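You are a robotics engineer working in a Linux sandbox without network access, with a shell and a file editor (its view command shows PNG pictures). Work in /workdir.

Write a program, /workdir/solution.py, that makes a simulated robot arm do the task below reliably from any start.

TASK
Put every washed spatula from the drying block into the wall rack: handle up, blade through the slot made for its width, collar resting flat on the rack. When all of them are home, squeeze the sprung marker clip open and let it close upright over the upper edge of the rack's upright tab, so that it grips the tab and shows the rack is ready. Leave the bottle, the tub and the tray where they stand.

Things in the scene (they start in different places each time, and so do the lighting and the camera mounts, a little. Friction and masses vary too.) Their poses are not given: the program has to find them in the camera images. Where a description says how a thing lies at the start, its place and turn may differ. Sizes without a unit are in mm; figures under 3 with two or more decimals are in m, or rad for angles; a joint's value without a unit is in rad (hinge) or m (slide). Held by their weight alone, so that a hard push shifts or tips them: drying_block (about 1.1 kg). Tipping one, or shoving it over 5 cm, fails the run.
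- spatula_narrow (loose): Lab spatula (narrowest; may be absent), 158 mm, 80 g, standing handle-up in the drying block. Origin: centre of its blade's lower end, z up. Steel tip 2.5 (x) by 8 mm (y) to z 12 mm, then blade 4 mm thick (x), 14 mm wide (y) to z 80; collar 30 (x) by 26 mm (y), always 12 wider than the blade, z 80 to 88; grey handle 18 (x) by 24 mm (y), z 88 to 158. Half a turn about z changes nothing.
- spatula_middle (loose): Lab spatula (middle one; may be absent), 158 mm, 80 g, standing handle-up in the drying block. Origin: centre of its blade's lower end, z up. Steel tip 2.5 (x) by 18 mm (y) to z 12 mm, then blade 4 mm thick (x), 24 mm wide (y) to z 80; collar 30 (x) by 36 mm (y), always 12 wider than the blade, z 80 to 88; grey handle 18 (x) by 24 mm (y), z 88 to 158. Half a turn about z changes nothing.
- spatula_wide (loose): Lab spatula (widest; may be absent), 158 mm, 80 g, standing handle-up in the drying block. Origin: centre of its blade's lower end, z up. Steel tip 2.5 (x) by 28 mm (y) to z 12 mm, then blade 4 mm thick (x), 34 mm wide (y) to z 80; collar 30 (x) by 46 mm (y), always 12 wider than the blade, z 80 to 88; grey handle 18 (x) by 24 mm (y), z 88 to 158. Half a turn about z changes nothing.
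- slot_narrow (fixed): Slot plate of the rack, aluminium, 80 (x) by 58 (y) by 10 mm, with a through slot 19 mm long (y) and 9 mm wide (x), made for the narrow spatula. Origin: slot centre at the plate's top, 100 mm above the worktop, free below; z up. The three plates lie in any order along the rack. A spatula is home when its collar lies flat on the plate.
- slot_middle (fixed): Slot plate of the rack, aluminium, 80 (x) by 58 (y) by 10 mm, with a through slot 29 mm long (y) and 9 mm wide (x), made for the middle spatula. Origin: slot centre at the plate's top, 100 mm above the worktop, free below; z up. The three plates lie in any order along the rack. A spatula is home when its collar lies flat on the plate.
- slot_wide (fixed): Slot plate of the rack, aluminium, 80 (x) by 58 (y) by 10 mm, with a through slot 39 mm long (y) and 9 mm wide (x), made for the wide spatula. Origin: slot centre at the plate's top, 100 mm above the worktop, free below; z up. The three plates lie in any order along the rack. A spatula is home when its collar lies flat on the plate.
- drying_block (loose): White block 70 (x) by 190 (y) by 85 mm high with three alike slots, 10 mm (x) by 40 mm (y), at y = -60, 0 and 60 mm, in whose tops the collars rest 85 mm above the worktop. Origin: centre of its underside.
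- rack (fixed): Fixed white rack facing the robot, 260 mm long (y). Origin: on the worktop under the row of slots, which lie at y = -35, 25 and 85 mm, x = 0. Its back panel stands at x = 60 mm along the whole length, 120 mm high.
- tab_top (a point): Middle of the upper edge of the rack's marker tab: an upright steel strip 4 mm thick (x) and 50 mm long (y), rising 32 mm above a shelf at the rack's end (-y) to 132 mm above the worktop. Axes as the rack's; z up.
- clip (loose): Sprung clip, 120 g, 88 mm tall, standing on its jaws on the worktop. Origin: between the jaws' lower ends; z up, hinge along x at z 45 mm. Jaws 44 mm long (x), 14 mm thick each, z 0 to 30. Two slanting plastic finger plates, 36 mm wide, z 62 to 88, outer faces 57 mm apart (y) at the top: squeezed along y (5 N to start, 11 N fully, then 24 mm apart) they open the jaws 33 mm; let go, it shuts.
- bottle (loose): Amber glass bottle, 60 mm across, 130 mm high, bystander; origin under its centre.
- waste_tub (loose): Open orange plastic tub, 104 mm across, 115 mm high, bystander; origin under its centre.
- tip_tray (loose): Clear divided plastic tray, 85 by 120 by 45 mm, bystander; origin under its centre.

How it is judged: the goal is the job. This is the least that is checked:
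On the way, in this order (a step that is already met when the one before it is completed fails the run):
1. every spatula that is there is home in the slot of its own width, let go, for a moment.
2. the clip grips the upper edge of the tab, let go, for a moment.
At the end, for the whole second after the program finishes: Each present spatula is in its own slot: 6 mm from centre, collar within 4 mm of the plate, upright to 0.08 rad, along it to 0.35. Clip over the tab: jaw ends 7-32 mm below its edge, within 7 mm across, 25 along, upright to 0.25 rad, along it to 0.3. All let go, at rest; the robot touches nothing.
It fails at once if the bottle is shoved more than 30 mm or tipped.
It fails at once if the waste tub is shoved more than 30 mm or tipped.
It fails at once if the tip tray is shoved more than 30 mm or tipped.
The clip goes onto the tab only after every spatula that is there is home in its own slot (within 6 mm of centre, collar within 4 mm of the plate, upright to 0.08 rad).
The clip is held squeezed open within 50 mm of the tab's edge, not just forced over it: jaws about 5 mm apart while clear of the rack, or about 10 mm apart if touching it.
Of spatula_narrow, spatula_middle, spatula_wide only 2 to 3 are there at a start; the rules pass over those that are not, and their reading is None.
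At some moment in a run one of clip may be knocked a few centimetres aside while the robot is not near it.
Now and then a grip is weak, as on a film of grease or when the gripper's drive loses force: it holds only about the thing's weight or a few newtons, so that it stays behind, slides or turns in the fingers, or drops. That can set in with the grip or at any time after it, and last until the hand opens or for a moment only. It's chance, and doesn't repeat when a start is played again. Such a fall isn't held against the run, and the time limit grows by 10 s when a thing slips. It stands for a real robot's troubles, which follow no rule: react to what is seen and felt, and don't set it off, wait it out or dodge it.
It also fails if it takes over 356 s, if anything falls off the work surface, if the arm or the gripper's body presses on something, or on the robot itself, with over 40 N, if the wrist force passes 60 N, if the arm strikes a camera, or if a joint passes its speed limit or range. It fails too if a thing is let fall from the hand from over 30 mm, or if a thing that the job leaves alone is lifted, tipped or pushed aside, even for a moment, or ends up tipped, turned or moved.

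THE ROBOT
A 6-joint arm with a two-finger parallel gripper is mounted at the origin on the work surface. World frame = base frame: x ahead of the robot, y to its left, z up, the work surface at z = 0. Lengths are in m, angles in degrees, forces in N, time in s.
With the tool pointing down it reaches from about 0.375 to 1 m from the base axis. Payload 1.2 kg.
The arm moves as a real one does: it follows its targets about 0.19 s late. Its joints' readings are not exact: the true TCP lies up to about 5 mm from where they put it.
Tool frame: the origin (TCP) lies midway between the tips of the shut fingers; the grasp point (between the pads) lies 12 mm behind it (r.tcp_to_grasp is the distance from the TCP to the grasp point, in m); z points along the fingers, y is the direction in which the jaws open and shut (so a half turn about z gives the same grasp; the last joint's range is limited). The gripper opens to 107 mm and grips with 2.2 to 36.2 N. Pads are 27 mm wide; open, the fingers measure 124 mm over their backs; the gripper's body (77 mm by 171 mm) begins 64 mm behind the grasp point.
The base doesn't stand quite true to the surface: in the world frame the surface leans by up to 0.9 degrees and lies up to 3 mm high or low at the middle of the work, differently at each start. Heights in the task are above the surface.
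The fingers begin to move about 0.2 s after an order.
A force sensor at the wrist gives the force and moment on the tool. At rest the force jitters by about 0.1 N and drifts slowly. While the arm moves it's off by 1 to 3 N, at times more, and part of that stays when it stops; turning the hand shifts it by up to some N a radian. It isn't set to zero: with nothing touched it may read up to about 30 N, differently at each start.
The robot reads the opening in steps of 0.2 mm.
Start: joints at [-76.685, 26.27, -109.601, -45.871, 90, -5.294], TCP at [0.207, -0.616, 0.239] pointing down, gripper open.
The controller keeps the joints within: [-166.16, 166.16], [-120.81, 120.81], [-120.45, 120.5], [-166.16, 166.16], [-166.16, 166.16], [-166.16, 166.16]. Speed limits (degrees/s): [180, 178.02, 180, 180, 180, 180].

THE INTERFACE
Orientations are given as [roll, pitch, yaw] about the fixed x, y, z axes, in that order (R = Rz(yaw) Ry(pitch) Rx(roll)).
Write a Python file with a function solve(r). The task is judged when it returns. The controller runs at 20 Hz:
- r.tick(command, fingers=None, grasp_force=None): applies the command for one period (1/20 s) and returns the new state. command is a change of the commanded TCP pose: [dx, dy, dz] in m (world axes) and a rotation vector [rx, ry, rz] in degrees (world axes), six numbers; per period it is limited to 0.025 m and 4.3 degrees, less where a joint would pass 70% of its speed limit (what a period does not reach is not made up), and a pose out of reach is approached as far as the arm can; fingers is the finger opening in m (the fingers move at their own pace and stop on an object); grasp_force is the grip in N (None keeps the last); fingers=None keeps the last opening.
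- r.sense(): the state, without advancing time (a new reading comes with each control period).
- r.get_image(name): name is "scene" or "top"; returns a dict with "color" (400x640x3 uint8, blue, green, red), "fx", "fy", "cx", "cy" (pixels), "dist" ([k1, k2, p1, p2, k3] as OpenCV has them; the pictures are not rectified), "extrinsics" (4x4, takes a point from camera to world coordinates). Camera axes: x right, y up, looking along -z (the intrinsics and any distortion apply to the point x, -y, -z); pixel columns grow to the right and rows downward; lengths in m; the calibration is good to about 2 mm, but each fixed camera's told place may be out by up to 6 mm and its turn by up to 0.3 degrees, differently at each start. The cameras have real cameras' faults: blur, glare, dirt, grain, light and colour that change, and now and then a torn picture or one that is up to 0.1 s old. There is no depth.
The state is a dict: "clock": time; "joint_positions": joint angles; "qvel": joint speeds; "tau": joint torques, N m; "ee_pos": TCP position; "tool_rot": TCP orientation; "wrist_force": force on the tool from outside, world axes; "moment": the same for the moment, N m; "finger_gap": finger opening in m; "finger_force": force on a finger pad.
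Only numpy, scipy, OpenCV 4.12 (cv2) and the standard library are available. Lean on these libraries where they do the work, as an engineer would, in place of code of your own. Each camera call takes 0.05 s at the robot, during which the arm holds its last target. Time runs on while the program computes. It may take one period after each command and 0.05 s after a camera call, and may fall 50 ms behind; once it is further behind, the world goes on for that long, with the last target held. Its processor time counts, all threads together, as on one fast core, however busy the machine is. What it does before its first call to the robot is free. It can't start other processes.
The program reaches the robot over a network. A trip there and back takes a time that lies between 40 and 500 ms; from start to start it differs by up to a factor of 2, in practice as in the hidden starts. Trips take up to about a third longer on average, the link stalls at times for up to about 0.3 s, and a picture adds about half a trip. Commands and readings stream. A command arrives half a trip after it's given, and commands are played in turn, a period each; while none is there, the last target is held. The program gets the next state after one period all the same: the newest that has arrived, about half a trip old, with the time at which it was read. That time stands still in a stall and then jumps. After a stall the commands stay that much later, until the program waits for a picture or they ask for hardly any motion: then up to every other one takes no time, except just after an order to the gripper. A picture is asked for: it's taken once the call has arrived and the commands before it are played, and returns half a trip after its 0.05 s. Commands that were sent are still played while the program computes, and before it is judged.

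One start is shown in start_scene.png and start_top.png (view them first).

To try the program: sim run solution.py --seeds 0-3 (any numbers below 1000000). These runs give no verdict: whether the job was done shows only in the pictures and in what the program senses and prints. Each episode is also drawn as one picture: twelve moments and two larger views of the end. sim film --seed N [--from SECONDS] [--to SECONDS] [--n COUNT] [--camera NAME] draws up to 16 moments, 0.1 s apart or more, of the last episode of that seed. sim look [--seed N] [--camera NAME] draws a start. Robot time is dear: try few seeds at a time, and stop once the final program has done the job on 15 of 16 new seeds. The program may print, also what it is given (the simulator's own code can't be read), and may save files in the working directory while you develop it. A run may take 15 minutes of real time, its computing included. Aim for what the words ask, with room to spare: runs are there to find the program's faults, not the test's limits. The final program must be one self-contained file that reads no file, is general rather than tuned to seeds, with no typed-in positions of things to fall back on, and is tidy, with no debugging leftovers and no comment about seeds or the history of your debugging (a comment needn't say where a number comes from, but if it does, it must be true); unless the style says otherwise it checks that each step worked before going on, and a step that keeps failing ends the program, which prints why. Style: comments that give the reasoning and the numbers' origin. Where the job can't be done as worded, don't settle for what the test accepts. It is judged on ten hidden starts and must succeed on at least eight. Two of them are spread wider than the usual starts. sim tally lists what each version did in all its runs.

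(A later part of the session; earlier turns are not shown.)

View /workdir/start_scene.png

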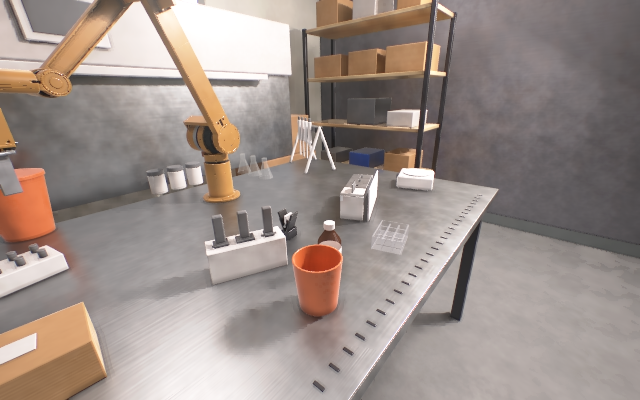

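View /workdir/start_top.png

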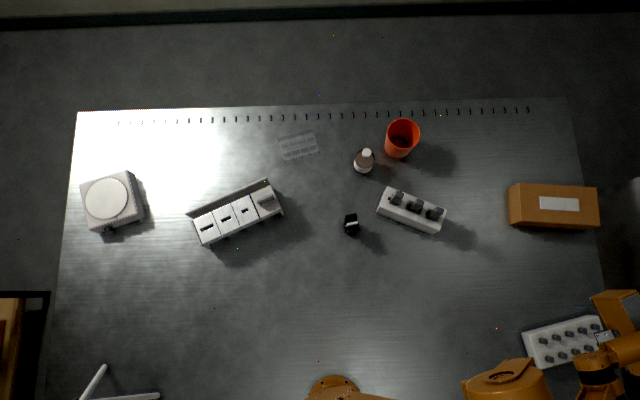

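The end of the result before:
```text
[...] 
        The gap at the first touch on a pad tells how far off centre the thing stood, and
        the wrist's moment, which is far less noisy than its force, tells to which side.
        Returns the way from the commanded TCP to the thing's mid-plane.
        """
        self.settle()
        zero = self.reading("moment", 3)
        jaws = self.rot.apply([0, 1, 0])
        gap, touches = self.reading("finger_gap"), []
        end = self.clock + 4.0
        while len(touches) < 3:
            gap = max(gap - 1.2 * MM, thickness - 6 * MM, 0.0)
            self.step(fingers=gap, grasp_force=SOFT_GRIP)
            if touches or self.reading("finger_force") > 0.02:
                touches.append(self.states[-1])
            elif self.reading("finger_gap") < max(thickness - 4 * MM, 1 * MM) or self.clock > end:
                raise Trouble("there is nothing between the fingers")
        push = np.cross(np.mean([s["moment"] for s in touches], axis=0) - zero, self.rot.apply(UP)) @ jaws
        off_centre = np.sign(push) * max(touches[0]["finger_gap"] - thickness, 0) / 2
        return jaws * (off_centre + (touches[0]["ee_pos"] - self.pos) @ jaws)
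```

```bash
cd /workdir; cat > part_head.py <<'E'
"""Racks the washed spatulas, then clips the marker onto the rack's tab.

1. The wrist is turned over, because the arm cannot reach the nearer things otherwise.
2. Box models of rack, block and clip are fitted to the pictures.
3. The cameras are not good enough for the slots, so the rack is then measured by touch.
4. Each spatula is centred, gripped, lowered into its slot by feel and checked by its fit.
5. The clip is squeezed open, lowered over the tab by feel and let go.

The grip is watched all the time. After any trouble the robot looks at what is where and
goes on from there, also with a thing that has fallen onto the worktop.
"""

import itertools

import cv2
import numpy as np
from scipy.optimize import least_squares
from scipy.spatial.transform import Rotation

MM = 1e-3
UP = np.array([0.0, 0.0, 1.0])
PERIOD = 0.05

# The things, from the task's description: widths and places along y in mm, the rest in m.
BLADES = {"narrow": 14, "middle": 24, "wide": 34}
RACK_SLOTS = (-35, 25, 85)
BLOCK_SLOTS = (-60, 0, 60)
TAB_Y = -105                    # not given: measured by feeling the tab and the slots' ends
PLATE_Z, TAB_Z, BLOCK_Z = 0.100, 0.132, 0.085
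TIP_LENGTH, BLADE_LENGTH, SPATULA_LENGTH = 0.012, 0.080, 0.158
CLIP_HEIGHT = 0.088
CLEAR_Z = 0.195                 # above the tallest thing, a spatula in the rack (0.178)

# The arm's links (m), fitted to its joint and TCP readings, which they reproduce exactly.
SHOULDER_Z, SIDE_OFFSET, TOOL_LENGTH = 0.26358, 0.05996, 0.21779
LINKS = np.array([0.5184, 0.37915, 0.15379])
FLANGE_TO_TOOL = Rotation.from_matrix([[0, 0, 1], [0, -1, 0], [1, 0, 0]])
JOINT_RANGE = np.radians([163, 118, 118, 163, 163, 163])    # 2 to 3 degrees inside the limits
PARK = (-70, 20, -100, 135, -90, 0)     # joints (degrees): out of both cameras' way

# The hand: half a pad's width, and points on its outline in the tool's frame (the body as
# the task gives it, and the bracket that the pictures show on one side).
PAD_HALF_WIDTH = 0.0135
HAND_OUTLINE = np.array([*itertools.product((-39, 0, 39), range(-86, 87, 43), (-75, -150)), (-78, 0, -65)]) * MM
ACROSS = -np.pi / 2             # the spin that makes the jaws close along a thing's x

# How things are held.
SOFT_GRIP = 2.2                 # N, the least the gripper can do
SPATULA_GRIP = 15.0             # N; ample for 80 g, and a push on its end can still turn it
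CLIP_GRIP = 25.0                # N, twice what opens the clip fully
LEAN = np.radians(20)           # takes the reach above a slot from 0.62 m to 0.77 m
STANDING_GRIP = 0.115           # grasp point above the blade's end: pads 11 mm clear of the collar
LYING_GRIP = 0.125              # the same for a fallen spatula, whose collar has to swing round
CLIP_GRIP_HEIGHT = 0.055        # TCP above the jaws' ends, so that the whole plates lie on the pads

# The patch of worktop that is searched, as a grid of world (x, y): the arm's working area.
PLAN_STEP = 0.002
PLAN = np.dstack(np.meshgrid(np.arange(0.2, 0.95, PLAN_STEP), np.arange(-0.6, 0.62, PLAN_STEP), indexing="ij"))
EDGE_BLUR = 1.6                 # pixels over which an edge is spread in the pictures


class Trouble(Exception):
    """A step did not work; it is worth looking and trying again."""


class Failure(Exception):
    """The job cannot be finished."""


def turn(axis, angle):
    return Rotation.from_euler(axis, angle)


def nearest_half_turn(angle, wanted):
    """angle plus a number of half turns, as close to wanted as can be."""
    return wanted + (angle - wanted + np.pi / 2) % np.pi - np.pi / 2


E
python3 - <<'E'
s=open('part_arm.py').read()
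s=s.replace('''    if abs(cos_elbow) > 0.97:       # a nearly straight elbow would have to move too fast
''','''    if abs(cos_elbow) > 0.97 or q5 > -0.4:      # near a singularity joints would have to race
''')
a=s.index("def least_lean"); b=s.index("def corridor")
s=s[:a]+'''def least_lean(pose_at):
    """The smallest angle for which the arm reaches pose_at(angle), a (position, orientation)."""
    for angle in np.radians(np.arange(0, 21)):
        if inverse(*pose_at(angle)) is not None:
            return angle
    raise Trouble(f"{np.round(pose_at(0.0)[0], 3)} is out of reach")


'''+s[b:]
a=s.index("    def swing("); b=s.index("    def resync")
s=s[:a]+'''    def swing(self, start, goal, bow=0.0):
        """A move in joint space, bowed out halfway by bow. It is kept under the controller's
        limits (0.5 m/s, 1.5 rad/s, joints 2.2 rad/s): what a period does not reach is lost."""
        def joints(u):
            return start + u * (goal - start) + 4 * u * (1 - u) * bow

        marks = np.linspace(0, 1, 21)
        knots = np.array([joints(u) for u in marks])
        poses = [forward(q) for q in knots]
        times = [max(np.linalg.norm(b[0] - a[0]) / 0.4, (b[1] * a[1].inv()).magnitude() / 1.3, change / 1.5, 1e-6)
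                 for a, b, change in zip(poses, poses[1:], abs(np.diff(knots, axis=0)).max(axis=1))]
        times = np.append(0, np.cumsum(times))
        for u in np.interp(ease(times[-1]) * times[-1], times, marks):
            self.step(*forward(joints(u)))

'''+s[b:]
a=s.index("    def travel("); b=s.index("    def move(")
s=s[:a]+'''    def travel(self, pos, rot, loaded):
        """A long move. A load is carried close in, where a fall would hit no bystander."""
        start, goal = inverse(self.pos, self.rot), inverse(pos, rot)
        if start is None or goal is None:
            raise Trouble(f"{np.round(pos, 3)} is out of reach")
        middle, bow = (start + goal) / 2, 0.0
        if loaded and abs(goal[0] - start[0]) > 0.5:
            pos, rot = forward(middle)
            pos[:2] *= min(0.43 / np.linalg.norm(pos[:2]), 1)
            inner = inverse(pos, rot)
            if inner is not None:
                bow = inner - middle
        self.swing(start, goal, bow)

'''+s[b:]
s=s.replace('''    def feel(self, goal, speed, limit, zero):
        """Moves towards goal until something pushes back with limit (N).
''','''    def feel(self, goal, speed, limit, zero, give=False):
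        """Moves towards goal until something pushes back with limit (N).
''').replace('''so speed sets the force of a touch.
''','''so speed sets the force of a touch.
        With give, it yields to a push from the side, slowly enough for that delay.
''')
s=s.replace('''        for pos in np.linspace(self.pos, goal, int(length / speed / PERIOD) + 2)[1:]:
            self.step(pos)
''','''        count = int(length / speed / PERIOD) + 1
        for _ in range(count):
            side = self.reading("wrist_force", 2) - zero
            side -= direction * (side @ direction)
            excess = side * (1 - 1.5 / max(np.linalg.norm(side), 1.5))      # N beyond the noise
            self.step(self.pos + way / count + give * excess * 0.4 * MM * PERIOD)
''')
s=s.replace('''            self.wait(self.trip + 0.6, until=lambda: touching() or (goal - self.reading("ee_pos")) @ direction < 0.2 * MM)
''','''            self.wait(self.trip + 0.6,
                      until=lambda: touching() or (goal - self.reading("ee_pos")) @ direction < 0.2 * MM)
''')
open('part_arm.py','w').write(s)

s=open('part_vision.py').read()
s=s.replace("    return pose, costs, score\n","    return pose, costs\n").replace("    return pose, shifts, costs, score\n","    return pose, shifts, costs\n")
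s=s.replace("pose, score = search(top.plan(PLATE_Z)","pose, _ = search(top.plan(PLATE_Z)").replace("pose, score = search(top.plan(BLOCK_Z)","pose, _ = search(top.plan(BLOCK_Z)")
s=s[:s.index("def find_light")]+'''def find_light(top, parts):
    """Which way shadows fall, from those of a thing whose parts are known."""
    matcher = Matcher(top, with_shadow(parts[:1], (1.5, 1.5)) + with_shadow(parts[:1], (-1.5, -1.5)))
    slant = np.zeros(2)
    for step, count in ((0.2, 8), (0.05, 3)):
        around = itertools.product(np.arange(-count, count + 1) * step, repeat=2)
        slant = min((slant + change for change in around), key=lambda s: matcher.cost(with_shadow(parts, s)))
    return slant


def best_rest(top, rests, starts, size, slant):
    """The rest and pose that explain the picture best, and the share of it they explain.

    The shadow of a lying thing shows more than the thing itself, so it is modelled too.
    """
    def model(rest, pose):
        return with_shadow(rest.model(pose, top.eye), slant)

    matcher = Matcher(top, [part for start in starts for part in rests[-1].model(start, top.eye)])
    fits = []
    for rest in rests:
        for start in sorted(starts, key=lambda pose: matcher.cost(model(rest, pose)))[:6]:
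            pose, cost = matcher.fit(lambda p: model(rest, p), start, pose_steps(size), rounds=12)
            fits.append((cost, rest, pose))
    cost, rest, pose = min(fits, key=lambda fit: fit[0])
    return rest, pose, 1 - cost / matcher.cost([])


def find_clip(top, block_parts, allowed):
    """How and where the clip rests on the worktop, or None."""
    allowed = allowed & (top.plan(0.05, cv2.dilate(top.orange, np.ones((9, 9)))) == 0)
    # From above it is black with a white bar. In sample pictures a standing clip scored
    # over 27 with a share over 0.6, a lying one under 24 with a share under 0.45.
    pose, score = search(top.plan(0.07), [(0, 0, 42, 54, -1), (0, 0, 36, 9, 0.5)], np.arange(-90, 90, 10), 8, allowed)
    rest, pose, share = best_rest(top, CLIP_RESTS[:1], [pose], 60, (0, 0))
    print('DBG clip', pose.round(3), score, share)
    if score > 25 and share > 0.5:
        return rest, pose
    # Nothing else on the worktop, not even a shadow, is less than half as bright as it.
    plan = top.plan(0.03, top.grey)
    black = cv2.blur(plan, (5, 5)) < 0.5 * cv2.medianBlur(plan.astype(np.uint8), 71)
    if not (black & allowed & ~outside(pose, 50, 50)).any():
        return None
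    middle = PLAN[black & allowed & ~outside(pose, 70, 70)].mean(axis=0)
    starts = [np.append(middle + np.array(offset) * MM, np.radians(yaw))
              for offset in itertools.product(range(-16, 17, 8), repeat=2) for yaw in range(0, 360, 15)]
    return best_rest(top, CLIP_RESTS, starts, 80, find_light(top, block_parts))[:2]


def find_dropped(top, before, kind, block_parts, allowed):
    """How and where a spatula lies that was not there in the picture before, or None."""
    # A long strip of new edges; which end is which, only the model can tell.
    change = abs(band_pass(top.plan(0.01) - before.plan(0.01), 1, 5))
    change[~allowed] = np.median(change)
    pose, _ = search(change, [(0, 0, 160, 36, 1)], np.arange(-90, 90, 4), 20, allowed, noise=1.0)
    slant = find_light(top, block_parts)
    pose[:2] -= 0.01 * slant        # the strip includes the shadow
    ahead = LYING_GRIP - SPATULA_LENGTH / 2
    starts = [np.append(place(pose + [0, 0, turned], [ahead + x * MM, y * MM, 0])[:2], pose[2] + turned)
              for x in range(-24, 25, 6) for y in range(-16, 17, 4) for turned in (0, np.pi)]
    rest, pose, share = best_rest(top, spatula_rests(kind), starts, 160, slant)
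    print('DBG dropped', pose.round(3), rest.sideways, share, slant)
    return (rest, pose) if share > 0.1 else None


'''
open('part_vision.py','w').write(s)
E
cat > part_job.py <<'E'
# --------------------------------------------------------------------------------------
# The job
# --------------------------------------------------------------------------------------

class Station:
    """Where a thing stands, in the coordinates of the arm's own readings."""

    def __init__(self, pose, rise=0.0):
        self.pose = np.array(pose, float)
        self.rise = rise            # how much higher than z = 0 the worktop is here

    @property
    def yaw(self):
        return self.pose[2]

    def at(self, x, y, z):
        return place(self.pose, [x, y, z], self.rise)

    def axis(self, index):
        return turn("z", self.yaw).as_matrix()[:, index]


class Hold:
    """How a spatula is held: by a point on its axis that lies on the hand's axis too."""

    def __init__(self, length, depth, sideways=False):
        self.length = length        # from that point to the blade's end
        self.depth = depth          # from that point to the TCP
        self.sideways = sideways    # by the handle's broad faces instead of its narrow ones

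    def tcp(self, tip, upward, rot):
        """The TCP that puts the blade's end at tip, with the spatula's axis along upward."""
        return tip + upward * self.length + rot.apply(UP) * self.depth


class Job:
    def __init__(self, robot):
        self.arm = Arm(robot)
        self.grasp_depth = robot.tcp_to_grasp
        self.outward = None         # the direction away from the robot at the present station
        self.camera_error = np.zeros(2)
        self.block_felt = False
        self.clip_tried = False
        # A spatula goes by the number of the block's slot it came from, its source.
        self.aims = {}              # source -> the rack slot it was last taken to
        self.homes = {}             # source -> the rack slot it stands in

    def say(self, text):
        print(f"{self.arm.clock:5.1f} s  {text}")

    # ---- getting about

    def arrive(self, pos, rot, outward, hanging=0.0):
        """Travels to pos above everything, with room for what hangs below the TCP."""
        arm, height = self.arm, CLEAR_Z + hanging
        if self.outward is not None:
            for point in corridor(arm.pos, arm.rot, height, self.outward):
                arm.move(point, speed=0.2)
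        knee, summit = corridor(pos, rot, height, outward)
        arm.travel(summit, rot, loaded=hanging > 0)
        self.outward = outward
        for point in (knee, pos):
            arm.move(point, speed=0.2)
        arm.resync()

    def straddle(self, goal, edge, what):
        """Lowers the open fingers to goal round a thing whose top the TCP passes at height
        edge: slowly until they are past it, then quickly."""
        arm = self.arm
        if arm.feel(np.append(goal[:2], edge - 0.005), 0.012, 2.0, arm.tare()) is not None:
            raise Trouble(f"the fingers came down on {what}")
        arm.move(goal, speed=0.1)

    def touch_down(self, expected, spread, what):
        """Feels for a top face that the TCP should meet at expected; returns how much higher it is."""
        met = self.arm.feel(expected - UP * spread, 0.008, 1.5, self.arm.tare())
        if met is None:
            raise Trouble(f"could not feel {what}")
        return met[2] - expected[2]

    def centre_on(self, station, thickness, lead=0.0):
        """Pinches a thing, moves the hand and the station to where it really is, and
        returns how far that was. Where the hand leans along its jaws, the outer finger
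        meets the thing's upper edge earlier than its tip would, by lead."""
        arm = self.arm
        error = arm.pinch(thickness) * [1, 1, 0]
        if error @ station.axis(0) > 0:
            error -= station.axis(0) * lead
        print('DBG pinch', round(thickness * 1e3), (local(np.array([0, 0, station.yaw]), error) * 1e3).round(1))
        station.pose[:2] += error[:2]
        arm.move(arm.pos + error, speed=0.03)
        return np.linalg.norm(error)

    def bears(self, zero):
        """Whether the grip bears a push of 4 N, five times a spatula's weight, on what the
        thing rests on. A sound grip gives about twice that within 1.5 mm."""
        arm = self.arm

        def firm():
            return (arm.reading("wrist_force", 2) - zero)[2] > 4.0

        arm.move(arm.pos - UP * 1.5 * MM, until=firm)
        arm.wait(arm.trip + 0.6, until=firm)
        return firm() and not arm.weakened

    def walls(self, direction, reach):
        """Feels both ways along direction; returns the play and its middle, or None."""
        arm = self.arm
        start, zero = arm.pos, arm.tare()
        ends = []
        for side in (1, -1):
            met = arm.feel(start + side * direction * reach, 0.007, 1.8, zero)
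            arm.move(start)
            if met is None:
                return None
            ends.append((met - start) @ direction)
        print('DBG walls', np.round(np.array(ends) * 1e3, 1))
        return ends[0] - ends[1], start + direction * np.mean(ends)

    # ---- finding things

    def survey(self):
        arm = self.arm
        start = arm.clock
        self.top, scene = arm.look("top", 10), arm.look("scene", 5)
        # A picture takes 0.05 s and one and a half trips.
        arm.trip = ((arm.clock - start) / 15 - 0.05) / 1.5
        self.rack_seen, orders = find_rack(self.top)
        self.block_seen, self.shifts, fillings = find_block(self.top, scene, self.rack_seen)
        # Every filling of the block with every order of the plates, by how badly it fits.
        self.guesses = {(f, o): fillings[f] + orders[o] for f in fillings for o in orders}
        self.in_block = [kind is not None for kind in self.belief()[0]]
        self.free = outside(self.rack_seen, 50, 135) & outside(self.block_seen, 45, 105)
        self.clip_start = self.locate_clip(self.top)[1]
        # The hand leans less if that is needed to get at a thing close to the base.
        rack, block = Station(self.rack_seen), Station(self.block_seen)
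        places = [(s.at(-0.02, y * MM, 0.1), s.yaw) for s, ys in ((block, BLOCK_SLOTS), (rack, (TAB_Y, *RACK_SLOTS)))
                  for y in ys]
        self.lean = LEAN - max(least_lean(lambda less: (pos, hand(yaw, LEAN - less))) for pos, yaw in places)
        self.corner = PAD_HALF_WIDTH * np.sin(self.lean)     # a pad's lowest corner, below the TCP
        arm.step()
        self.say("the block holds {}, the plates are {}".format(*self.belief()))
        print('DBG', round(arm.trip, 2), self.rack_seen.round(3), self.block_seen.round(3), np.degrees(self.lean), np.diff(sorted(self.guesses.values())[:2]))

    def belief(self):
        """The likeliest filling of the block and order of the plates."""
        return min(self.guesses, key=self.guesses.get)

    def doubt(self, source, slot, wrong):
        """Marks down the guesses for which wrong(slot's size - spatula's size) holds."""
        for filling, order in self.guesses:
            if filling[source] is None or wrong(BLADES[order[slot]] - BLADES[filling[source]]):
                self.guesses[filling, order] += 1e4

    def block_parts(self, top):
        filling = [kind if there else None for kind, there in zip(self.belief()[0], self.in_block)]
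        return block_model(self.block_seen, self.shifts, filling, top.eye)

    def locate_clip(self, top):
        found = find_clip(top, self.block_parts(top), self.free)
        if found is None:
            raise Failure("the clip is nowhere to be seen")
        return found

    def from_camera(self, pose, height, rise):
        """The station for a pose whose features the top camera saw at about this height
        above the worktop, given how high the worktop really is."""
        point = self.top.at_height(np.append(pose[:2], height), height + rise)
        return Station(np.append(point[:2] + self.camera_error, pose[2]), rise)

    def on_worktop(self, pose, height):
        """The same for a thing between block and rack, where the height has been felt."""
        a, b = self.block.pose[:2], self.rack.pose[:2]
        share = (pose[:2] - a) @ (b - a) / ((b - a) @ (b - a))
        return self.from_camera(pose, height, self.block.rise + share * (self.rack.rise - self.block.rise))

    def measure_rack(self):
        """Camera and arm disagree by up to some 12 mm, and a slot leaves 2.5 mm. So the
        rack is felt: its height on the plates, its place by pinching the tab both ways."""
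        arm = self.arm
        rack = Station(self.rack_seen)
        spot = rack.at(0.005, np.mean(RACK_SLOTS[:2]) * MM, PLATE_Z + self.corner)
        arm.fingers(0.0, SPATULA_GRIP, wait=False)
        # The worktop's lean and height and the arm's own error can add up to about 14 mm.
        self.arrive(spot + UP * 0.016, hand(rack.yaw, self.lean), rack.axis(0))
        rise = self.touch_down(spot, 0.016, "the rack's plates")
        rack = self.from_camera(self.rack_seen, PLATE_Z, rise)
        seen = rack.pose.copy()
        depth, above = 0.012, TAB_Z + 0.01
        arm.move(np.append(arm.pos[:2], above + rise))
        lean = least_lean(lambda a: (rack.at(0.02, TAB_Y * MM, above), hand(rack.yaw, a, ACROSS)))
        for thickness, rot, corner, lead in ((0.004, hand(rack.yaw, lean, ACROSS), 0.0, depth * np.tan(lean)),
                                             (0.050, hand(rack.yaw, self.lean), self.corner, 0.0)):
            arm.fingers(thickness + 0.04, wait=False)
            arm.move(rack.at(0, TAB_Y * MM, above), rot)
            self.straddle(rack.at(0, TAB_Y * MM, TAB_Z - depth), TAB_Z + rise + corner, "the tab")
            for _ in range(3):
                self.centre_on(rack, thickness, lead)
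                arm.settle()
                spare = arm.reading("finger_gap") - thickness - lead
                if spare < 1.5 * MM:        # both fingers lie on the tab
                    break
                arm.fingers(thickness + spare + 0.01)
            else:
                raise Trouble("the tab could not be measured")
            arm.fingers(thickness + 0.04)
            arm.move(rack.at(0, TAB_Y * MM, above))
        self.rack, self.camera_error = rack, rack.pose[:2] - seen[:2]
        self.block = self.from_camera(self.block_seen, BLOCK_Z, rise)
        self.say(f"the rack is {np.round(np.append(self.camera_error, rise) / MM, 1)} mm from where it was seen")

    def park(self):
        pos, rot = forward(np.radians(PARK))
        self.arrive(pos, rot, away(pos))

    def take_stock(self):
        """Looks which spatulas are home and which are in the block; returns the picture."""
        self.park()
        top = self.arm.look("top", 5)
        filling, order = self.belief()
        expected = [kind if slot in self.aims.values() else None for slot, kind in enumerate(order)]
        in_rack = occupied(top, lambda f: rack_model(self.rack_seen, order, top.eye, f), expected)
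        self.in_block = occupied(top, lambda f: block_model(self.block_seen, self.shifts, f, top.eye), filling)
        self.homes = {source: slot for source, slot in self.aims.items() if in_rack[slot] and not self.in_block[source]}
        print('DBG stock', in_rack, self.in_block)
        return top

    # ---- spatulas

    def take_from_block(self, source):
        """Takes a spatula by its handle's narrow faces, with the hand leaning outwards.

        The lean is what lets the folded arm reach far slots at carrying height. The jaws
        centre the spatula along the slot; across the slot it is found by a pinch first.
        """
        arm, block = self.arm, self.block
        y = (BLOCK_SLOTS[source] + self.shifts[source]) * MM
        foot = BLOCK_Z - BLADE_LENGTH
        top = foot + SPATULA_LENGTH
        spread = 0.005 if self.block_felt else 0.02     # how well the height is known
        lean = least_lean(lambda a: (block.at(0.015, y, top + max(spread, 0.012)), hand(block.yaw, a, ACROSS)))
        arm.fingers(0.044 if self.block_felt else 0.0, SPATULA_GRIP, wait=False)
        self.arrive(block.at(0, y, top + spread), hand(block.yaw, lean, ACROSS), block.axis(0))
        if not self.block_felt:
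            rise = block.rise + self.touch_down(block.at(0, y, top), spread, "a spatula's handle")
            self.block = block = self.from_camera(self.block_seen, BLOCK_Z, rise)
            self.block_felt = True
            arm.move(block.at(0, y, top + 0.004))
            arm.fingers(0.044)
        depth = 0.022
        self.straddle(block.at(0, y, top - depth), top + block.rise, "a handle")
        self.centre_on(block, 0.018, depth * np.tan(lean))
        # 50 mm leaves the fingers about equal room to this handle and to its neighbours.
        arm.fingers(0.050)
        hold, rot = Hold(STANDING_GRIP, self.grasp_depth), hand(block.yaw, self.lean)
        seat = hold.tcp(block.at(0, y, foot), UP, rot)
        edge = top + block.rise + self.corner
        arm.move(np.append(arm.pos[:2], edge + 0.005))
        arm.move(np.append(seat[:2], edge + 0.005), rot)
        self.straddle(seat, edge, "a handle")
        for _ in range(4):
            zero = arm.tare()
            self.centre_on(block, 0.024)
            seat = arm.pos
            if abs(arm.grip(SPATULA_GRIP) - 0.024) < 2 * MM and self.bears(zero):
                arm.move(seat + UP * (BLADE_LENGTH + 0.01), speed=0.06, until=lambda: arm.weakened)
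                arm.wait(arm.trip + 0.2, until=lambda: arm.weakened)
                if not arm.weakened:
                    self.in_block[source] = False
                    return hold
                # It is still in its slot or straight above it, so it can go back.
                arm.feel(seat, 0.014, 4.0, arm.tare(), give=True)
            self.say("the grip is weak; gripping anew")
            arm.fingers(0.040)
            arm.move(seat, speed=0.06)
        raise Trouble("no firm grip on the spatula")

    def put_in_rack(self, source, hold):
        """Puts the spatula in the hand into its slot, which is checked by its fit."""
        arm = self.arm
        for _ in range(3):
            filling, order = self.belief()
            slot = self.aims[source] = order.index(filling[source])
            upward = self.insert(slot, hold, BLADES[filling[source]] * MM)
            if upward is None:
                self.say("it does not go into this slot")
                self.doubt(source, slot, lambda spare: spare >= 0)
                continue
            # Its own slot leaves a blade 5 mm of play, the next size 15 mm.
            arm.move(arm.pos + upward * 0.003)
            found = self.walls(self.rack.axis(1), 0.008)
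            if found is None or found[0] > 0.010:
                self.say("it is loose in this slot")
                self.doubt(source, slot, lambda spare: spare <= 0)
                arm.move(arm.pos + upward * (BLADE_LENGTH + 0.01), speed=0.06)
                continue
            self.doubt(source, slot, lambda spare: spare != 0)
            arm.move(found[1] - upward * 0.003)
            arm.fingers(0.046)
            self.homes[source] = slot
            self.say(f"the {filling[source]} spatula is home")
            return
        raise Failure("the spatula in the hand fits no slot")

    def insert(self, slot, hold, width):
        """Lowers the blade through a slot until the collar rests. Returns the direction of
        the spatula's axis, which leans only if the slot is too far otherwise, or None.

        The spatula may have slid down in the fingers unnoticed, so the whole way from
        where its end could be is felt. The jaws keep it centred one way; if the blade
        misses, it is tried further along the other way, then set straight on the tab.
        """
        arm, rack = self.arm, self.rack

        def pose(tilt, offset, z):
            frame = turn("z", rack.yaw) * turn("y", -tilt) * turn("z", hold.sideways * np.pi / 2)
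            tip = rack.at(0, RACK_SLOTS[slot] * MM, PLATE_Z) + frame.apply([offset[0] * MM, offset[1] * MM, z])
            rot = frame * hand(0.0, self.lean)
            return hold.tcp(tip, frame.apply(UP), rot), rot

        # Steps of 4 mm cannot skip the 5 mm of play.
        near = [(0, 0), (-4, 0), (4, 0)]
        for offsets in (near, near + [(-8, 0), (8, 0), (0, 3), (0, -3)]):
            slide = SPATULA_LENGTH - hold.length + hold.depth      # the most that it can have slid
            start = slide + 0.002
            tilt = least_lean(lambda a: pose(a, (10, -10), start))
            upward = (turn("z", rack.yaw) * turn("y", -tilt)).apply(UP)
            self.arrive(*pose(tilt, (0, 0), start), rack.axis(0), SPATULA_LENGTH)
            stops = []
            for offset in offsets:
                level, _ = pose(tilt, offset, 0.0)
                arm.move(level + upward * start, speed=0.05)
                zero = arm.tare()
                met = arm.feel(level - upward * (BLADE_LENGTH - 0.005), 0.014, 4.0, zero, give=True)
                if met is None:
                    met = arm.feel(arm.pos - upward * 0.04, 0.006, 4.0, zero, give=True)
                if met is None:
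                    raise Failure("the spatula in the hand meets nothing")
                stop = (met - level) @ upward
                print('DBG stop', offset, round(stop * 1e3, 1), arm.weakened, np.degrees(tilt), ((arm.pos - met) * 1e3).round(1))
                # However far it has slid, only the collar can stop it this far down.
                if stop < slide - BLADE_LENGTH + 0.006:
                    return upward
                # Either the tip is on the plate, or the blade's shoulder with the tip in the slot.
                stops.append(stop)
                start = min(stops) + TIP_LENGTH + 0.003 if np.ptp(stops) < 0.006 else max(stops) + 0.003
                arm.move(level + upward * start, speed=0.05)
            hold.length += max(stops)
            if offsets is near:
                self.say("the blade misses the slot; setting it straight")
                self.straighten(hold, width, -self.lean)
        return None

    def straighten(self, hold, width, twist):
        """Turns the spatula upright between the pads by pushing its end against the tab,
        first from one side, then from the other.

        twist is the angle from the hand's axis outwards to the spatula's, as far as known.
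        """
        arm, rack = self.arm, self.rack
        half = width / 2 if hold.sideways else 0.002
        contact_z, above = (PLATE_Z + TAB_Z) / 2, TAB_Z + 0.012

        def pose(x, z, pitch, lean):
            rot = hand(rack.yaw, lean)
            return hold.tcp(rack.at(x, TAB_Y * MM, z), place([0, 0, rack.yaw], [-np.sin(pitch), 0, np.cos(pitch)]), rot), rot

        # More than 50 degrees from upright, its end would slide off the tab instead of turning.
        lean = np.clip(np.clip(self.lean, -twist - 0.87, -twist + 0.87), 0, np.pi / 4)
        pitch = lean + twist
        side = -1 if pitch >= 0 else 1
        for push in range(2):
            # A slanting spatula needs room above the back panel; an upright one only beside it.
            standoff = side * (0.016 + half if abs(pitch) > 0.1 else 0.048 - half)
            if push == 0:
                self.arrive(*pose(standoff, above, pitch, lean), rack.axis(0), SPATULA_LENGTH)
            else:
                arm.move(*pose(standoff, above, pitch, lean))
            zero = arm.tare()

            def stuck():
                return np.linalg.norm(arm.reading("wrist_force", 2) - zero) > 12.0

            path = [pose(standoff, contact_z, pitch, lean)]
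            for share in np.linspace(1, 0, int(abs(pitch) / 0.3) + 2):
                path.append(pose(side * (0.002 + half * np.cos(share * pitch)), contact_z, share * pitch,
                                 self.lean + share * (lean - self.lean)))
            for pos, rot in path:
                arm.move(pos, rot, speed=0.03, until=stuck)
            arm.settle()
            print('DBG push', side, np.degrees([pitch, lean]).round(), (arm.reading("wrist_force", 2) - zero).round(1), ((path[-1][0] - arm.pos) * 1e3).round(1))
            arm.move(arm.pos + side * 0.004 * rack.axis(0))
            arm.move(arm.pos + UP * (above - contact_z), hand(rack.yaw, self.lean))
            side, pitch, lean = -side, 0.0, self.lean

    # ---- fallen things

    def room(self, pos, rot):
        """How far the hand keeps from everything at this pose (20 mm is as good as more)."""
        if inverse(pos, rot) is None or inverse(pos + UP * 0.04, rot) is None:
            return -np.inf
        wrist = pos - rot.apply(UP) * TOOL_LENGTH + away(pos) * LINKS[2] - UP * 0.06
        points = np.vstack([pos + rot.apply(HAND_OUTLINE), wrist])
        heights = points[:, 2] - self.rack.rise
        gaps = [0.02, heights.min()]
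        for station, half, height in ((self.rack, (0.065, 0.135), 0.18),
                                      (self.block, (0.035, 0.095), 0.165 if any(self.in_block) else BLOCK_Z)):
            gaps.append(np.maximum((abs(local(station.pose, points)) - half).max(axis=1), heights - height).min())
        # The bystanders, 130 mm high at the most, stand further out than the clip did.
        gaps.append(max(np.maximum(self.clip_start[0] + 0.05 - points[:, 0], heights - 0.13).min(), 0.005))
        return min(gaps)

    def lying_grasp(self, station, point, lean, spin, depth):
        """The pose that grasps a lying thing at point from its upper end's side, as deep as
        the worktop allows; and that depth."""
        rot = hand(station.yaw + np.pi, lean, spin)
        lowest = station.rise + 0.003 + PAD_HALF_WIDTH * np.sin(lean)
        depth = min(depth, (point[2] - lowest) / np.cos(lean))
        return point + rot.apply(UP) * depth, rot, depth

    def take_lying(self, station, pos, rot, thickness, force):
        """Grips a lying thing and lifts it a little; returns the finger gap."""
        arm = self.arm
        arm.fingers(thickness + 0.03, wait=False)
        # Low enough to save time, high enough for the hand's body to be above everything.
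        start = corridor(pos, rot, pos[2] + 0.09, away(pos))[0]
        self.arrive(start, rot, away(pos))
        met = arm.feel(pos, 0.015, 2.0, arm.tare())
        if met is not None:
            if met[2] - pos[2] > 0.005:
                raise Trouble("the hand cannot get down to it")
            arm.move(arm.pos + UP * 0.002)
        self.centre_on(station, thickness)
        gap = arm.grip(force)
        if arm.weakened:
            arm.fingers(thickness + 0.03)
            raise Trouble("the grip is weak")
        arm.move(arm.pos + UP * 0.03, speed=0.05)
        return gap

    def take_fallen_spatula(self, source, top):
        """Picks a spatula up from the worktop and turns it upright in the hand."""
        kind = self.belief()[0][source]
        # The clip may have been knocked aside, which is a change in the picture too.
        allowed = self.free & outside(self.clip_start, 45, 45) & outside(self.locate_clip(top)[1], 45, 45)
        found = find_dropped(top, self.top, kind, self.block_parts(top), allowed)
        if found is None:
            raise Failure(f"the {kind} spatula is nowhere to be seen")
        rest, pose = found
        station = self.on_worktop(pose, rest.height)
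        options = []
        for lean, spin in np.radians([(30, 180), (15, 180), (0, 180), (45, 0), (60, 0)]):
            pos, rot, depth = self.lying_grasp(station, station.at(0, 0, rest.height), lean, spin, self.grasp_depth)
            options.append((self.room(pos, rot), pos, rot, depth, (np.pi / 2 + rest.dip - lean) * np.cos(spin)))
        room, pos, rot, depth, twist = max(options, key=lambda option: option[0])
        print('DBG rooms', np.round([o[0] for o in options], 3))
        if room <= 0:
            raise Failure(f"the {kind} spatula lies where the hand cannot get at it")
        self.say(f"picking up the {kind} spatula")
        gap = self.take_lying(station, pos, rot, 0.024, SPATULA_GRIP)
        print('DBG lying gap', gap)
        if not 0.016 < gap < 0.027:
            self.arm.move(self.arm.pos - UP * 0.028, speed=0.03)
            self.arm.fingers(gap + 0.03)
            raise Trouble("that is not its handle")
        hold = Hold(LYING_GRIP, depth, sideways=gap < 0.021)
        self.straighten(hold, BLADES[kind] * MM, twist)
        return hold

    def stand_clip_up(self, rest, pose):
        """Grips the lying clip at a slant, so that the hand can lean as far the other way
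        when it stands it up, where it stood at first or where it lies now."""
        arm = self.arm
        station = self.on_worktop(pose, rest.height)
        # Only what is level can be gripped: the jaws' ends, or else the finger plates.
        height, depth, thickness, force = (0.024, 0.004, 0.044, SPATULA_GRIP) if rest.sideways else (
            0.080, self.grasp_depth, 0.056, CLIP_GRIP)
        point = station.at(*(rest.rot.apply(UP * (height - rest.anchor)) + UP * rest.height))
        spots = [self.on_worktop(p, 0.05).at(0, 0, height) for p in (self.clip_start, pose)]
        options = []
        for lean, spin in np.radians(list(itertools.product((45, 30, 15, 0), (0, 180)))):
            pos, rot, reach = self.lying_grasp(station, point, lean, spin, depth)
            room = self.room(pos, rot)
            for spot, yaw in itertools.product(spots, np.radians(range(0, 360, 15))) if room > 0 else ():
                upright = turn("z", yaw) * rest.rot.inv() * turn("z", -station.yaw) * rot
                seat = spot + upright.apply(UP) * reach
                options.append((min(room, self.room(seat, upright)), pos, rot, seat, upright))
        room, *poses = max(options, key=lambda option: option[0], default=[0])
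        print('DBG clip room', room, rest.sideways)
        if room <= 0:
            raise Failure("the clip lies where the hand cannot stand it up")
        pos, rot, seat, upright = poses
        self.say("standing the clip up")
        gap = self.take_lying(station, pos, rot, thickness, force)
        print('DBG lying gap', gap, inverse(pos, rot).round(2), inverse(seat, upright).round(2))
        self.arrive(seat + UP * 0.025, upright, away(seat), CLIP_HEIGHT)
        self.set_clip_down(seat - UP * 0.01)
        arm.move(arm.pos + (UP - upright.apply(UP)) * 0.01)

    # ---- the clip

    def take_clip(self, clip):
        """Takes the clip by its finger plates and squeezes it fully open; returns the TCP
        at which it stood."""
        arm = self.arm
        arm.fingers(0.08, wait=False)
        self.arrive(clip.at(0, 0, PLATE_Z + 0.005), hand(clip.yaw), away(clip.at(0, 0, 0)))
        self.straddle(clip.at(0, 0, CLIP_GRIP_HEIGHT), CLIP_HEIGHT + clip.rise - 0.003, "the clip")
        for _ in range(4):
            # A finger that comes first tips the clip, and the squeeze makes that worse.
            for _ in range(3):
                error = self.centre_on(clip, 0.056)
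                arm.fingers(0.066)
                if error < 2 * MM:
                    break
            seat = arm.pos
            for gap in np.arange(0.064, 0.049, -0.0015):
                arm.fingers(gap, CLIP_GRIP, wait=False)
            arm.fingers(0.049)
            # The clip grows 4 mm taller as it opens, and its jaws must not drag.
            arm.move(seat + UP * 0.007)
            gap = arm.grip(CLIP_GRIP)
            print('DBG clip gap', gap, arm.reading('finger_force'))
            # Its plates lie flat on the pads at 24 mm; askew by 10 degrees, at 26 mm.
            if 0.022 < gap < 0.025 and not arm.weakened:
                return seat
            self.say("the clip is not held firm and square; gripping anew")
            self.set_clip_down(seat)
            arm.move(seat, speed=0.05)
        raise Trouble("no good grip on the clip")

    def set_clip_down(self, lowest):
        self.arm.feel(lowest, 0.012, 1.5, self.arm.tare())
        self.release_clip()

    def release_clip(self):
        """Opens slowly, so that the spring does not make the clip jump."""
        for gap in np.arange(self.arm.reading("finger_gap"), 0.066, 0.002):
            self.arm.fingers(gap, wait=False)
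        self.arm.fingers(0.072)

    def put_clip_on_tab(self, clip):
        arm, rack = self.arm, self.rack
        seat = self.take_clip(clip)
        # The jaws' ends hang this far below the TCP, and may slide 35 mm before the clip drops.
        drop, slide = CLIP_GRIP_HEIGHT + 0.004, 0.035

        def pose(lean, z):
            rot = hand(rack.yaw, lean, ACROSS)
            return rack.at(0, TAB_Y * MM, z) - rot.apply(UP) * drop, rot

        arm.move(seat + UP * 0.05, speed=0.06, until=lambda: arm.weakened)
        if not arm.weakened:
            lean = least_lean(lambda a: pose(a, TAB_Z + slide + 0.01))
            self.arrive(*pose(lean, TAB_Z + slide), rack.axis(0), drop + slide)
        if not arm.weakened:
            # Down until the jaws stand on the shelf, which tells how low they really hang.
            zero = arm.tare()
            met = arm.feel(pose(lean, PLATE_Z + 0.006)[0], 0.014, 2.0, zero)
            if met is None:
                met = arm.feel(pose(lean, PLATE_Z - 0.012)[0], 0.006, 2.0, zero)
            print('DBG clip met', None if met is None else (met - pose(lean, PLATE_Z)[0])[2] * 1e3, np.degrees(lean))
            if met is not None:
                # Then 8 mm up: the jaws' ends rise 4 mm more as they shut, which leaves
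                # them 20 mm below the edge, in the middle of what is asked.
                arm.move(arm.pos + UP * 0.008)
                found = self.walls(rack.axis(0), 0.013)
                if found is not None and not arm.weakened:      # the tab is between the jaws
                    arm.move(found[1])
                    self.release_clip()
                    arm.move(arm.pos - arm.rot.apply(UP) * 0.045, speed=0.08)
                    return
        # It may have slid or turned; standing on the worktop sets it right again.
        if np.linalg.norm((arm.pos - seat)[:2]) > 0.005:
            self.arrive(seat + UP * (slide + 0.01), hand(clip.yaw), away(seat), drop + slide)
        self.set_clip_down(seat)
        raise Trouble("the clip did not stay true in the fingers")

    def clip_is_on(self, top):
        """Whether the picture shows the clip on the tab, square and in its middle."""
        order = self.belief()[1]
        filling = [kind if slot in self.homes.values() else None for slot, kind in enumerate(order)]
        rack = rack_model(self.rack_seen, order, top.eye, filling)
        wanted = np.append(place(self.rack_seen, [0, TAB_Y * MM, 0])[:2], self.rack_seen[2] + np.pi / 2)

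        def clip(pose):
            return moved(CLIP_RESTS[0].model(pose, top.eye), UP * (TAB_Z - 0.02))

        matcher = Matcher(top, clip(wanted))
        pose, cost = matcher.fit(lambda p: rack + clip(p), wanted, pose_steps(60))
        along, across = local(wanted, pose)
        print('DBG clip on', round(along * 1e3, 1), round(across * 1e3, 1), round(pose[2] - wanted[2], 3), round(cost / matcher.cost(rack), 2))
        return (cost < 0.85 * matcher.cost(rack) and abs(along) < 0.02 and abs(across) < 0.007
                and abs(pose[2] - wanted[2]) < 0.25)

    # ---- all together

    def missing(self):
        """The spatulas that are not home yet; the one for the far end of the rack comes
        first, so that none is carried over another."""
        filling, order = self.belief()
        return [filling.index(kind) for kind in order[::-1] if kind in filling and filling.index(kind) not in self.homes]

    def finish(self, top):
        """Does what is left to do. top is the picture that shows the present state, if any."""
        while self.missing():
            # A fallen one comes first, while it is the only change on the worktop.
            source = min(self.missing(), key=lambda s: self.in_block[s])
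            if self.in_block[source]:
                hold = self.take_from_block(source)
            else:
                hold = self.take_fallen_spatula(source, top or self.take_stock())
            self.put_in_rack(source, hold)
            top = None
        top = top or self.take_stock()
        if self.missing():
            raise Trouble("a spatula is not home after all")
        if self.clip_tried and self.clip_is_on(top):
            return
        rest, pose = self.locate_clip(top)
        if rest.dip is not None:
            self.stand_clip_up(rest, pose)
            rest, pose = self.locate_clip(self.take_stock())
            if rest.dip is not None:
                raise Trouble("the clip is still lying")
        pose[2] = nearest_half_turn(pose[2], np.arctan2(pose[1], pose[0]))
        self.clip_tried = True
        self.put_clip_on_tab(self.on_worktop(pose, 0.07))
        top = self.take_stock()
        if self.missing() or not self.clip_is_on(top):
            raise Trouble("the last look shows the job unfinished")

    def run(self):
        arm = self.arm
        arm.fold_wrist()
        self.survey()
        self.measure_rack()
        top = None
        for _ in range(6):
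            try:
                self.finish(top)
                self.say("done: the spatulas are home and the clip is on the tab")
                return
            except Trouble as trouble:
                if arm.held is not None:    # letting go in the air would only make it worse
                    raise
                self.say(f"{trouble}; looking again")
                arm.fingers(max(arm.reading("finger_gap"), 0.046))
                top = self.take_stock()
        raise Failure("too many steps have gone wrong")


def solve(r):
    try:
        Job(r).run()
    except (Trouble, Failure) as reason:
        print(f"Stopped: {reason}")
E
python3 - <<'E'
s=open('part_arm.py').read()
s=s.replace('''def least_lean''','''def away(pos):
    """The level direction from the robot's base to pos."""
    return np.append(pos[:2], 0) / np.linalg.norm(pos[:2])


def least_lean''')
open('part_arm.py','w').write(s)
E
cat > tl.py <<'E'
import pickle,time
exec(open('part_head.py').read()+open('part_vision.py').read()+open('part_arm.py').read()+open('part_job.py').read())
cv2.setNumThreads(1); np.set_printoptions(suppress=True,linewidth=200)
def draw(v,rest,pose):
    u,w=v.project(np.array([*pose[:2],.02])).round().astype(int); im=cv2.resize(v.colour[w-40:w+40,u-40:u+40],None,fx=3,fy=3,interpolation=2); im=(255*(im.clip(0)/im.max())**.7).astype(np.uint8)
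    for m,c in rest.model(pose,v.eye):
        p=(v.project(c)-[u-40,w-40]+.5)*3-.5; cv2.polylines(im,[cv2.convexHull(p.astype(np.int32))],True,(0,255,0))
    return im
if __name__=='__main__':
  R=[]
  for i in range(13,17):
    L,I=pickle.load(open('data/exp%d.pkl'%i,'rb')); T=[x[2] for x in I if x[1]=='top']; S=[x[2] for x in I if x[1]=='scene']
    V=[View(T[:10])]+[View(T[k:k+5]) for k in range(10,len(T),5)]
    rk,_=find_rack(V[0]); bk,sh,c=find_block(V[0],View(S[:5]),rk); al=outside(rk,50,135)&outside(bk,45,105); row=[]; f=list(min(c,key=c.get))
    t=time.process_time(); r,p=find_clip(V[1],block_model(bk,sh,f,V[0].eye),al); print(i,'clip',r.dip,time.process_time()-t); row.append(draw(V[1],r,p))
    for k,kind in enumerate(list(f)):
        f[k]=None; x=find_dropped(V[k+2],V[k+1],kind,block_model(bk,sh,f,V[0].eye),al&outside(p,45,45)); row.append(draw(V[k+2],*x) if x else row[0]*0)
    R.append(np.hstack(row))
  cv2.imwrite('v0.png',np.vstack(R))
  for i in range(5,13):
    L,I=pickle.load(open('data/run%d.pkl'%i,'rb')); T=[x[2] for x in I if x[1]=='top']; S=[x[2] for x in I if x[1]=='scene']
    j=Job.__new__(Job); v=View(T[:10]); j.rack_seen,o=find_rack(v); bk,sh,f=find_block(v,View(S[:5]),j.rack_seen); j.guesses={(a,b):f[a]+o[b] for a in f for b in o}
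    F,O=j.belief(); j.homes={k:O.index(x) for k,x in enumerate(F) if x}
    print(i,j.clip_is_on(View(T[10:15])),j.clip_is_on(View(T[15:20])),find_clip(View(T[15:20]),block_model(bk,sh,(),v.eye),outside(j.rack_seen,50,135)&outside(bk,45,105)))
E
OPENBLAS_NUM_THREADS=1 python3 tl.py
```

View /workdir/v0.png

```text
DBG clip [ 0.548 -0.106 -1.526] 22.911104 0.4215877334949928
13 clip -0.16477272727272727 4.042804019
DBG dropped [0.463 0.042 3.174] False 0.2765890312889977 [-0.65 -1.  ]
DBG dropped [0.542 0.023 0.084] False 0.13696465118472156 [-0.65 -1.  ]
DBG dropped [0.43  0.132 2.499] False 0.4562603203336987 [-0.65 -1.  ]
DBG clip [ 0.642  0.16  -1.042] 21.257431 0.25798778064478367
14 clip 0.06896551724137931 3.9004785690000006
DBG dropped [ 0.684 -0.063  1.272] False 0.3614950624788421 [-0.55 -1.15]
DBG dropped [0.61  0.213 0.824] True 0.04975063544520142 [-0.55 -1.15]
DBG dropped [0.613 0.108 1.167] False 0.22056528282213783 [-0.55 -1.15]
DBG clip [0.66  0.063 0.97 ] 23.913788 0.11008403714319204
15 clip -0.16477272727272727 4.155483288999999
DBG dropped [0.539 0.039 2.546] False 0.24665543885519148 [-0.65 -0.85]
DBG dropped [0.598 0.154 1.739] True 0.15128848865793154 [-0.65 -0.85]
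DBG dropped [0.551 0.051 2.336] False 0.14588125387350592 [-0.65 -0.85]
DBG clip [0.599 0.107 0.372] 21.253971 0.24340868459139586
16 clip 0.06896551724137931 4.365765259
DBG dropped [0.569 0.021 0.986] False 0.27409517155857144 [-0.75 -0.9 ]
DBG dropped [ 0.633 -0.06   0.457] True 0.17018707633220886 [-0.75 -0.9 ]
DBG dropped [ 0.616  0.147 -0.003] False 0.2880082628502535 [-0.7  -0.85]
DBG clip on -0.7 2.2 0.005 1.31
DBG clip on 0.1 1.3 0.022 0.61
DBG clip [0.539 0.564 0.379] 17.091091 0.0402776181775385
5 False True (<__main__.Rest object at 0x7fc5b980ec10>, array([0.53297682, 0.60260655, 1.92652541]))
DBG clip on -5.4 0.2 -0.069 1.27
DBG clip on -4.4 1.0 0.034 0.52
DBG clip [ 0.604  0.383 -0.985] 18.511982 0.2010327194882603
6 False True (<__main__.Rest object at 0x7fc5b980ead0>, array([0.58829591, 0.36087166, 2.06077552]))
DBG clip on -2.4 -1.4 -0.058 1.3
DBG clip on -2.1 1.0 0.033 0.49
DBG clip [ 0.67   0.567 -1.16 ] 19.017643 0.03457709371128748
7 False True (<__main__.Rest object at 0x7fc5b980ec10>, array([0.66988461, 0.58311135, 0.29746819]))
DBG clip on -1.6 -2.2 0.045 1.26
DBG clip on -1.9 1.1 0.006 0.47
DBG clip [0.68  0.563 0.383] 18.530018 0.015022737024199095
8 False True (<__main__.Rest object at 0x7fc5b980ec10>, array([0.6746487 , 0.57727763, 0.24816095]))
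DBG clip on -2.8 0.4 -0.012 1.35
DBG clip on 1.0 1.3 0.004 0.64
DBG clip [ 0.63  -0.133 -0.345] 17.429825 0.04038219835736612
9 False True (<__main__.Rest object at 0x7fc5b980ead0>, array([ 0.64675368, -0.07953344,  0.73887159]))
DBG clip on -0.7 0.2 0.009 1.41
DBG clip on -1.2 2.0 0.008 0.63
DBG clip [ 0.673  0.564 -1.223] 17.364733 0.03728316284209421
10 False True (<__main__.Rest object at 0x7fc5b980ec10>, array([0.67328024, 0.58067997, 0.25333526]))
DBG clip on -3.8 -2.9 0.048 1.08
DBG clip on -1.2 2.5 0.021 0.73
DBG clip [ 0.671 -0.128 -1.582] 14.913376 0.17008166968595495
11 False True None
DBG clip on -2.3 -4.2 0.063 1.04
DBG clip on 1.0 2.0 0.003 0.65
DBG clip [ 0.52   0.562 -1.43 ] 19.196362 0.0376378603133567
12 False True (<__main__.Rest object at 0x7fc5b9b3af90>, array([0.55793806, 0.59831071, 1.83789297]))
```

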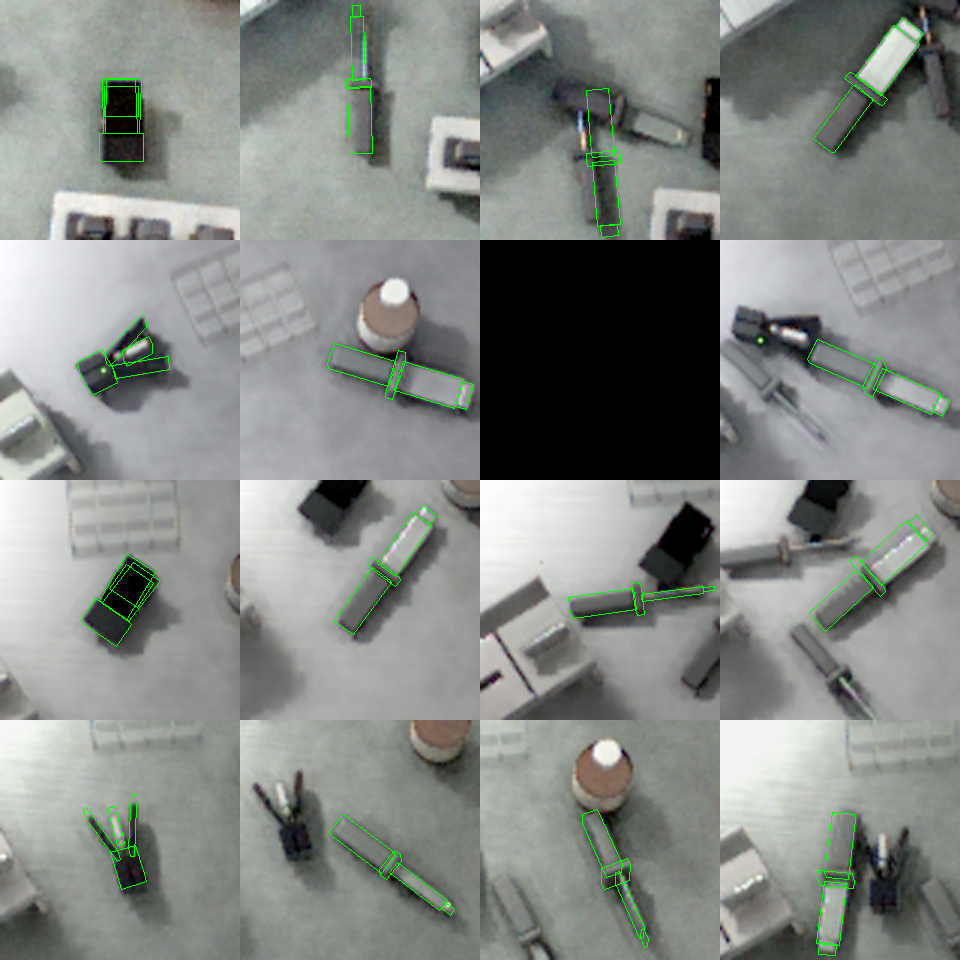

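```bash
cd /workdir; python3 - <<'E'
s=open('part_vision.py').read()
a=s.index("    # Nothing else on the worktop"); b=s.index("def find_dropped")
s=s[:a]+'''    # Lying, it covers some 20 square cm with less than half the worktop's brightness.
    plan = top.plan(0.03, top.grey)
    black = cv2.blur(plan, (5, 5)) < 0.5 * cv2.medianBlur(plan.astype(np.uint8), 71)
    black &= allowed & ~outside(pose, 70, 70)
    if black.sum() * PLAN_STEP ** 2 < 8e-4:
        return None
    starts = [np.append(PLAN[black].mean(axis=0) + np.array(offset) * MM, np.radians(yaw))
              for offset in itertools.product(range(-16, 17, 8), repeat=2) for yaw in range(0, 360, 20)]
    rest, pose, share = best_rest(top, CLIP_RESTS, starts, 80, find_light(top, block_parts))
    print('DBG lying clip', black.sum() * 4, share)
    return (rest, pose) if share > 0.2 else None


'''+s[b:]
open('part_vision.py','w').write(s)
E
OPENBLAS_NUM_THREADS=1 python3 tl.py | grep -v "dropped\|clip on"
cat > tg.py <<'E'
import pickle,time
exec(open('part_head.py').read()+open('part_vision.py').read().replace("print(","(lambda *a:0)("))
cv2.setNumThreads(1); np.set_printoptions(suppress=True,linewidth=200)
# synthetic extra glare: brighten the saved frames and see when the answers change
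for i in (11,9,18,3,1,5,6):
    d=pickle.load(open('data/s%d.pkl'%i,'rb')); out=[]
    for g in (1,1.15,1.3,1.6):
        v=View([dict(x,color=np.clip(x['color']*float(g),0,255)) for x in d['top']]); sc=View(d['scene'])
        rk,o=find_rack(v); bk,sh,f=find_block(v,sc,rk); c=find_clip(v,block_model(bk,sh,(),v.eye),outside(rk,50,135)&outside(bk,45,105))
        r=(rk,min(o,key=o.get),bk,min(f,key=f.get),c[1] if c else np.zeros(3))
        if g==1: r0=r
        out.append('%4.0f %s %4.0f %s %4.0f'%(np.linalg.norm((r[0]-r0[0])[:2])*1e3,'ok' if r[1]==r0[1] else 'XX',np.linalg.norm((r[2]-r0[2])[:2])*1e3,'ok' if r[3]==r0[3] else 'XX',np.linalg.norm((r[4]-r0[4])[:2])*1e3))
    print(i,' | '.join(out[1:]))
E
OPENBLAS_NUM_THREADS=1 python3 tg.py
```

```text
DBG clip [ 0.548 -0.106 -1.526] 22.911104 0.4215877334949928
DBG lying clip 5156 0.20258992093386408
13 clip -0.16477272727272727 3.759852489
DBG clip [ 0.642  0.16  -1.042] 21.257431 0.25798778064478367
DBG lying clip 5152 0.27414419027315695
14 clip 0.06896551724137931 3.7972390790000006
DBG clip [0.66  0.063 0.97 ] 23.913788 0.11008403714319204
DBG lying clip 5676 0.28715081541871323
15 clip -0.16477272727272727 3.875916739000001
DBG clip [0.599 0.107 0.372] 21.253971 0.24340868459139586
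DBG lying clip 3112 0.2732310408423747
16 clip 0.06896551724137931 3.766540288999998
DBG clip [0.539 0.564 0.379] 17.091091 0.0402776181775385
5 False True None
DBG clip [ 0.604  0.383 -0.985] 18.511982 0.2010327194882603
DBG lying clip 1088 0.11613893709915868
6 False True None
DBG clip [ 0.67   0.567 -1.16 ] 19.017643 0.03457709371128748
DBG lying clip 3412 0.0753124350680755
7 False True None
DBG clip [0.68  0.563 0.383] 18.530018 0.015022737024199095
DBG lying clip 2796 0.07761551539896205
8 False True None
DBG clip [ 0.63  -0.133 -0.345] 17.429825 0.04038219835736612
9 False True None
DBG clip [ 0.673  0.564 -1.223] 17.364733 0.03728316284209421
DBG lying clip 3416 0.0606710594046912
10 False True None
DBG clip [ 0.671 -0.128 -1.582] 14.913376 0.17008166968595495
11 False True None
DBG clip [ 0.52   0.562 -1.43 ] 19.196362 0.0376378603133567
DBG lying clip 1672 0.0784972988781919
12 False True None
11   60 XX    0 ok    0 |  759 XX    0 ok    0 |  864 XX    0 ok    0
9    0 ok    0 ok    1 |    1 ok    0 ok    1 |    1 ok    1 ok    1
18    0 ok    0 ok    0 |    1 ok    0 ok    0 |    1 ok    3 ok    0
3    0 ok    0 ok    0 |   61 XX    0 ok    0 |   63 ok    0 ok    0
1    0 ok    0 ok    0 |    0 ok    0 ok    0 |    0 ok    0 ok    0
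5    0 ok    0 ok    0 |    0 ok    0 ok    0 |    1 ok    1 ok    1
6    0 ok    0 ok    0 |    0 ok    0 ok    0 |    0 ok    0 ok    0
```

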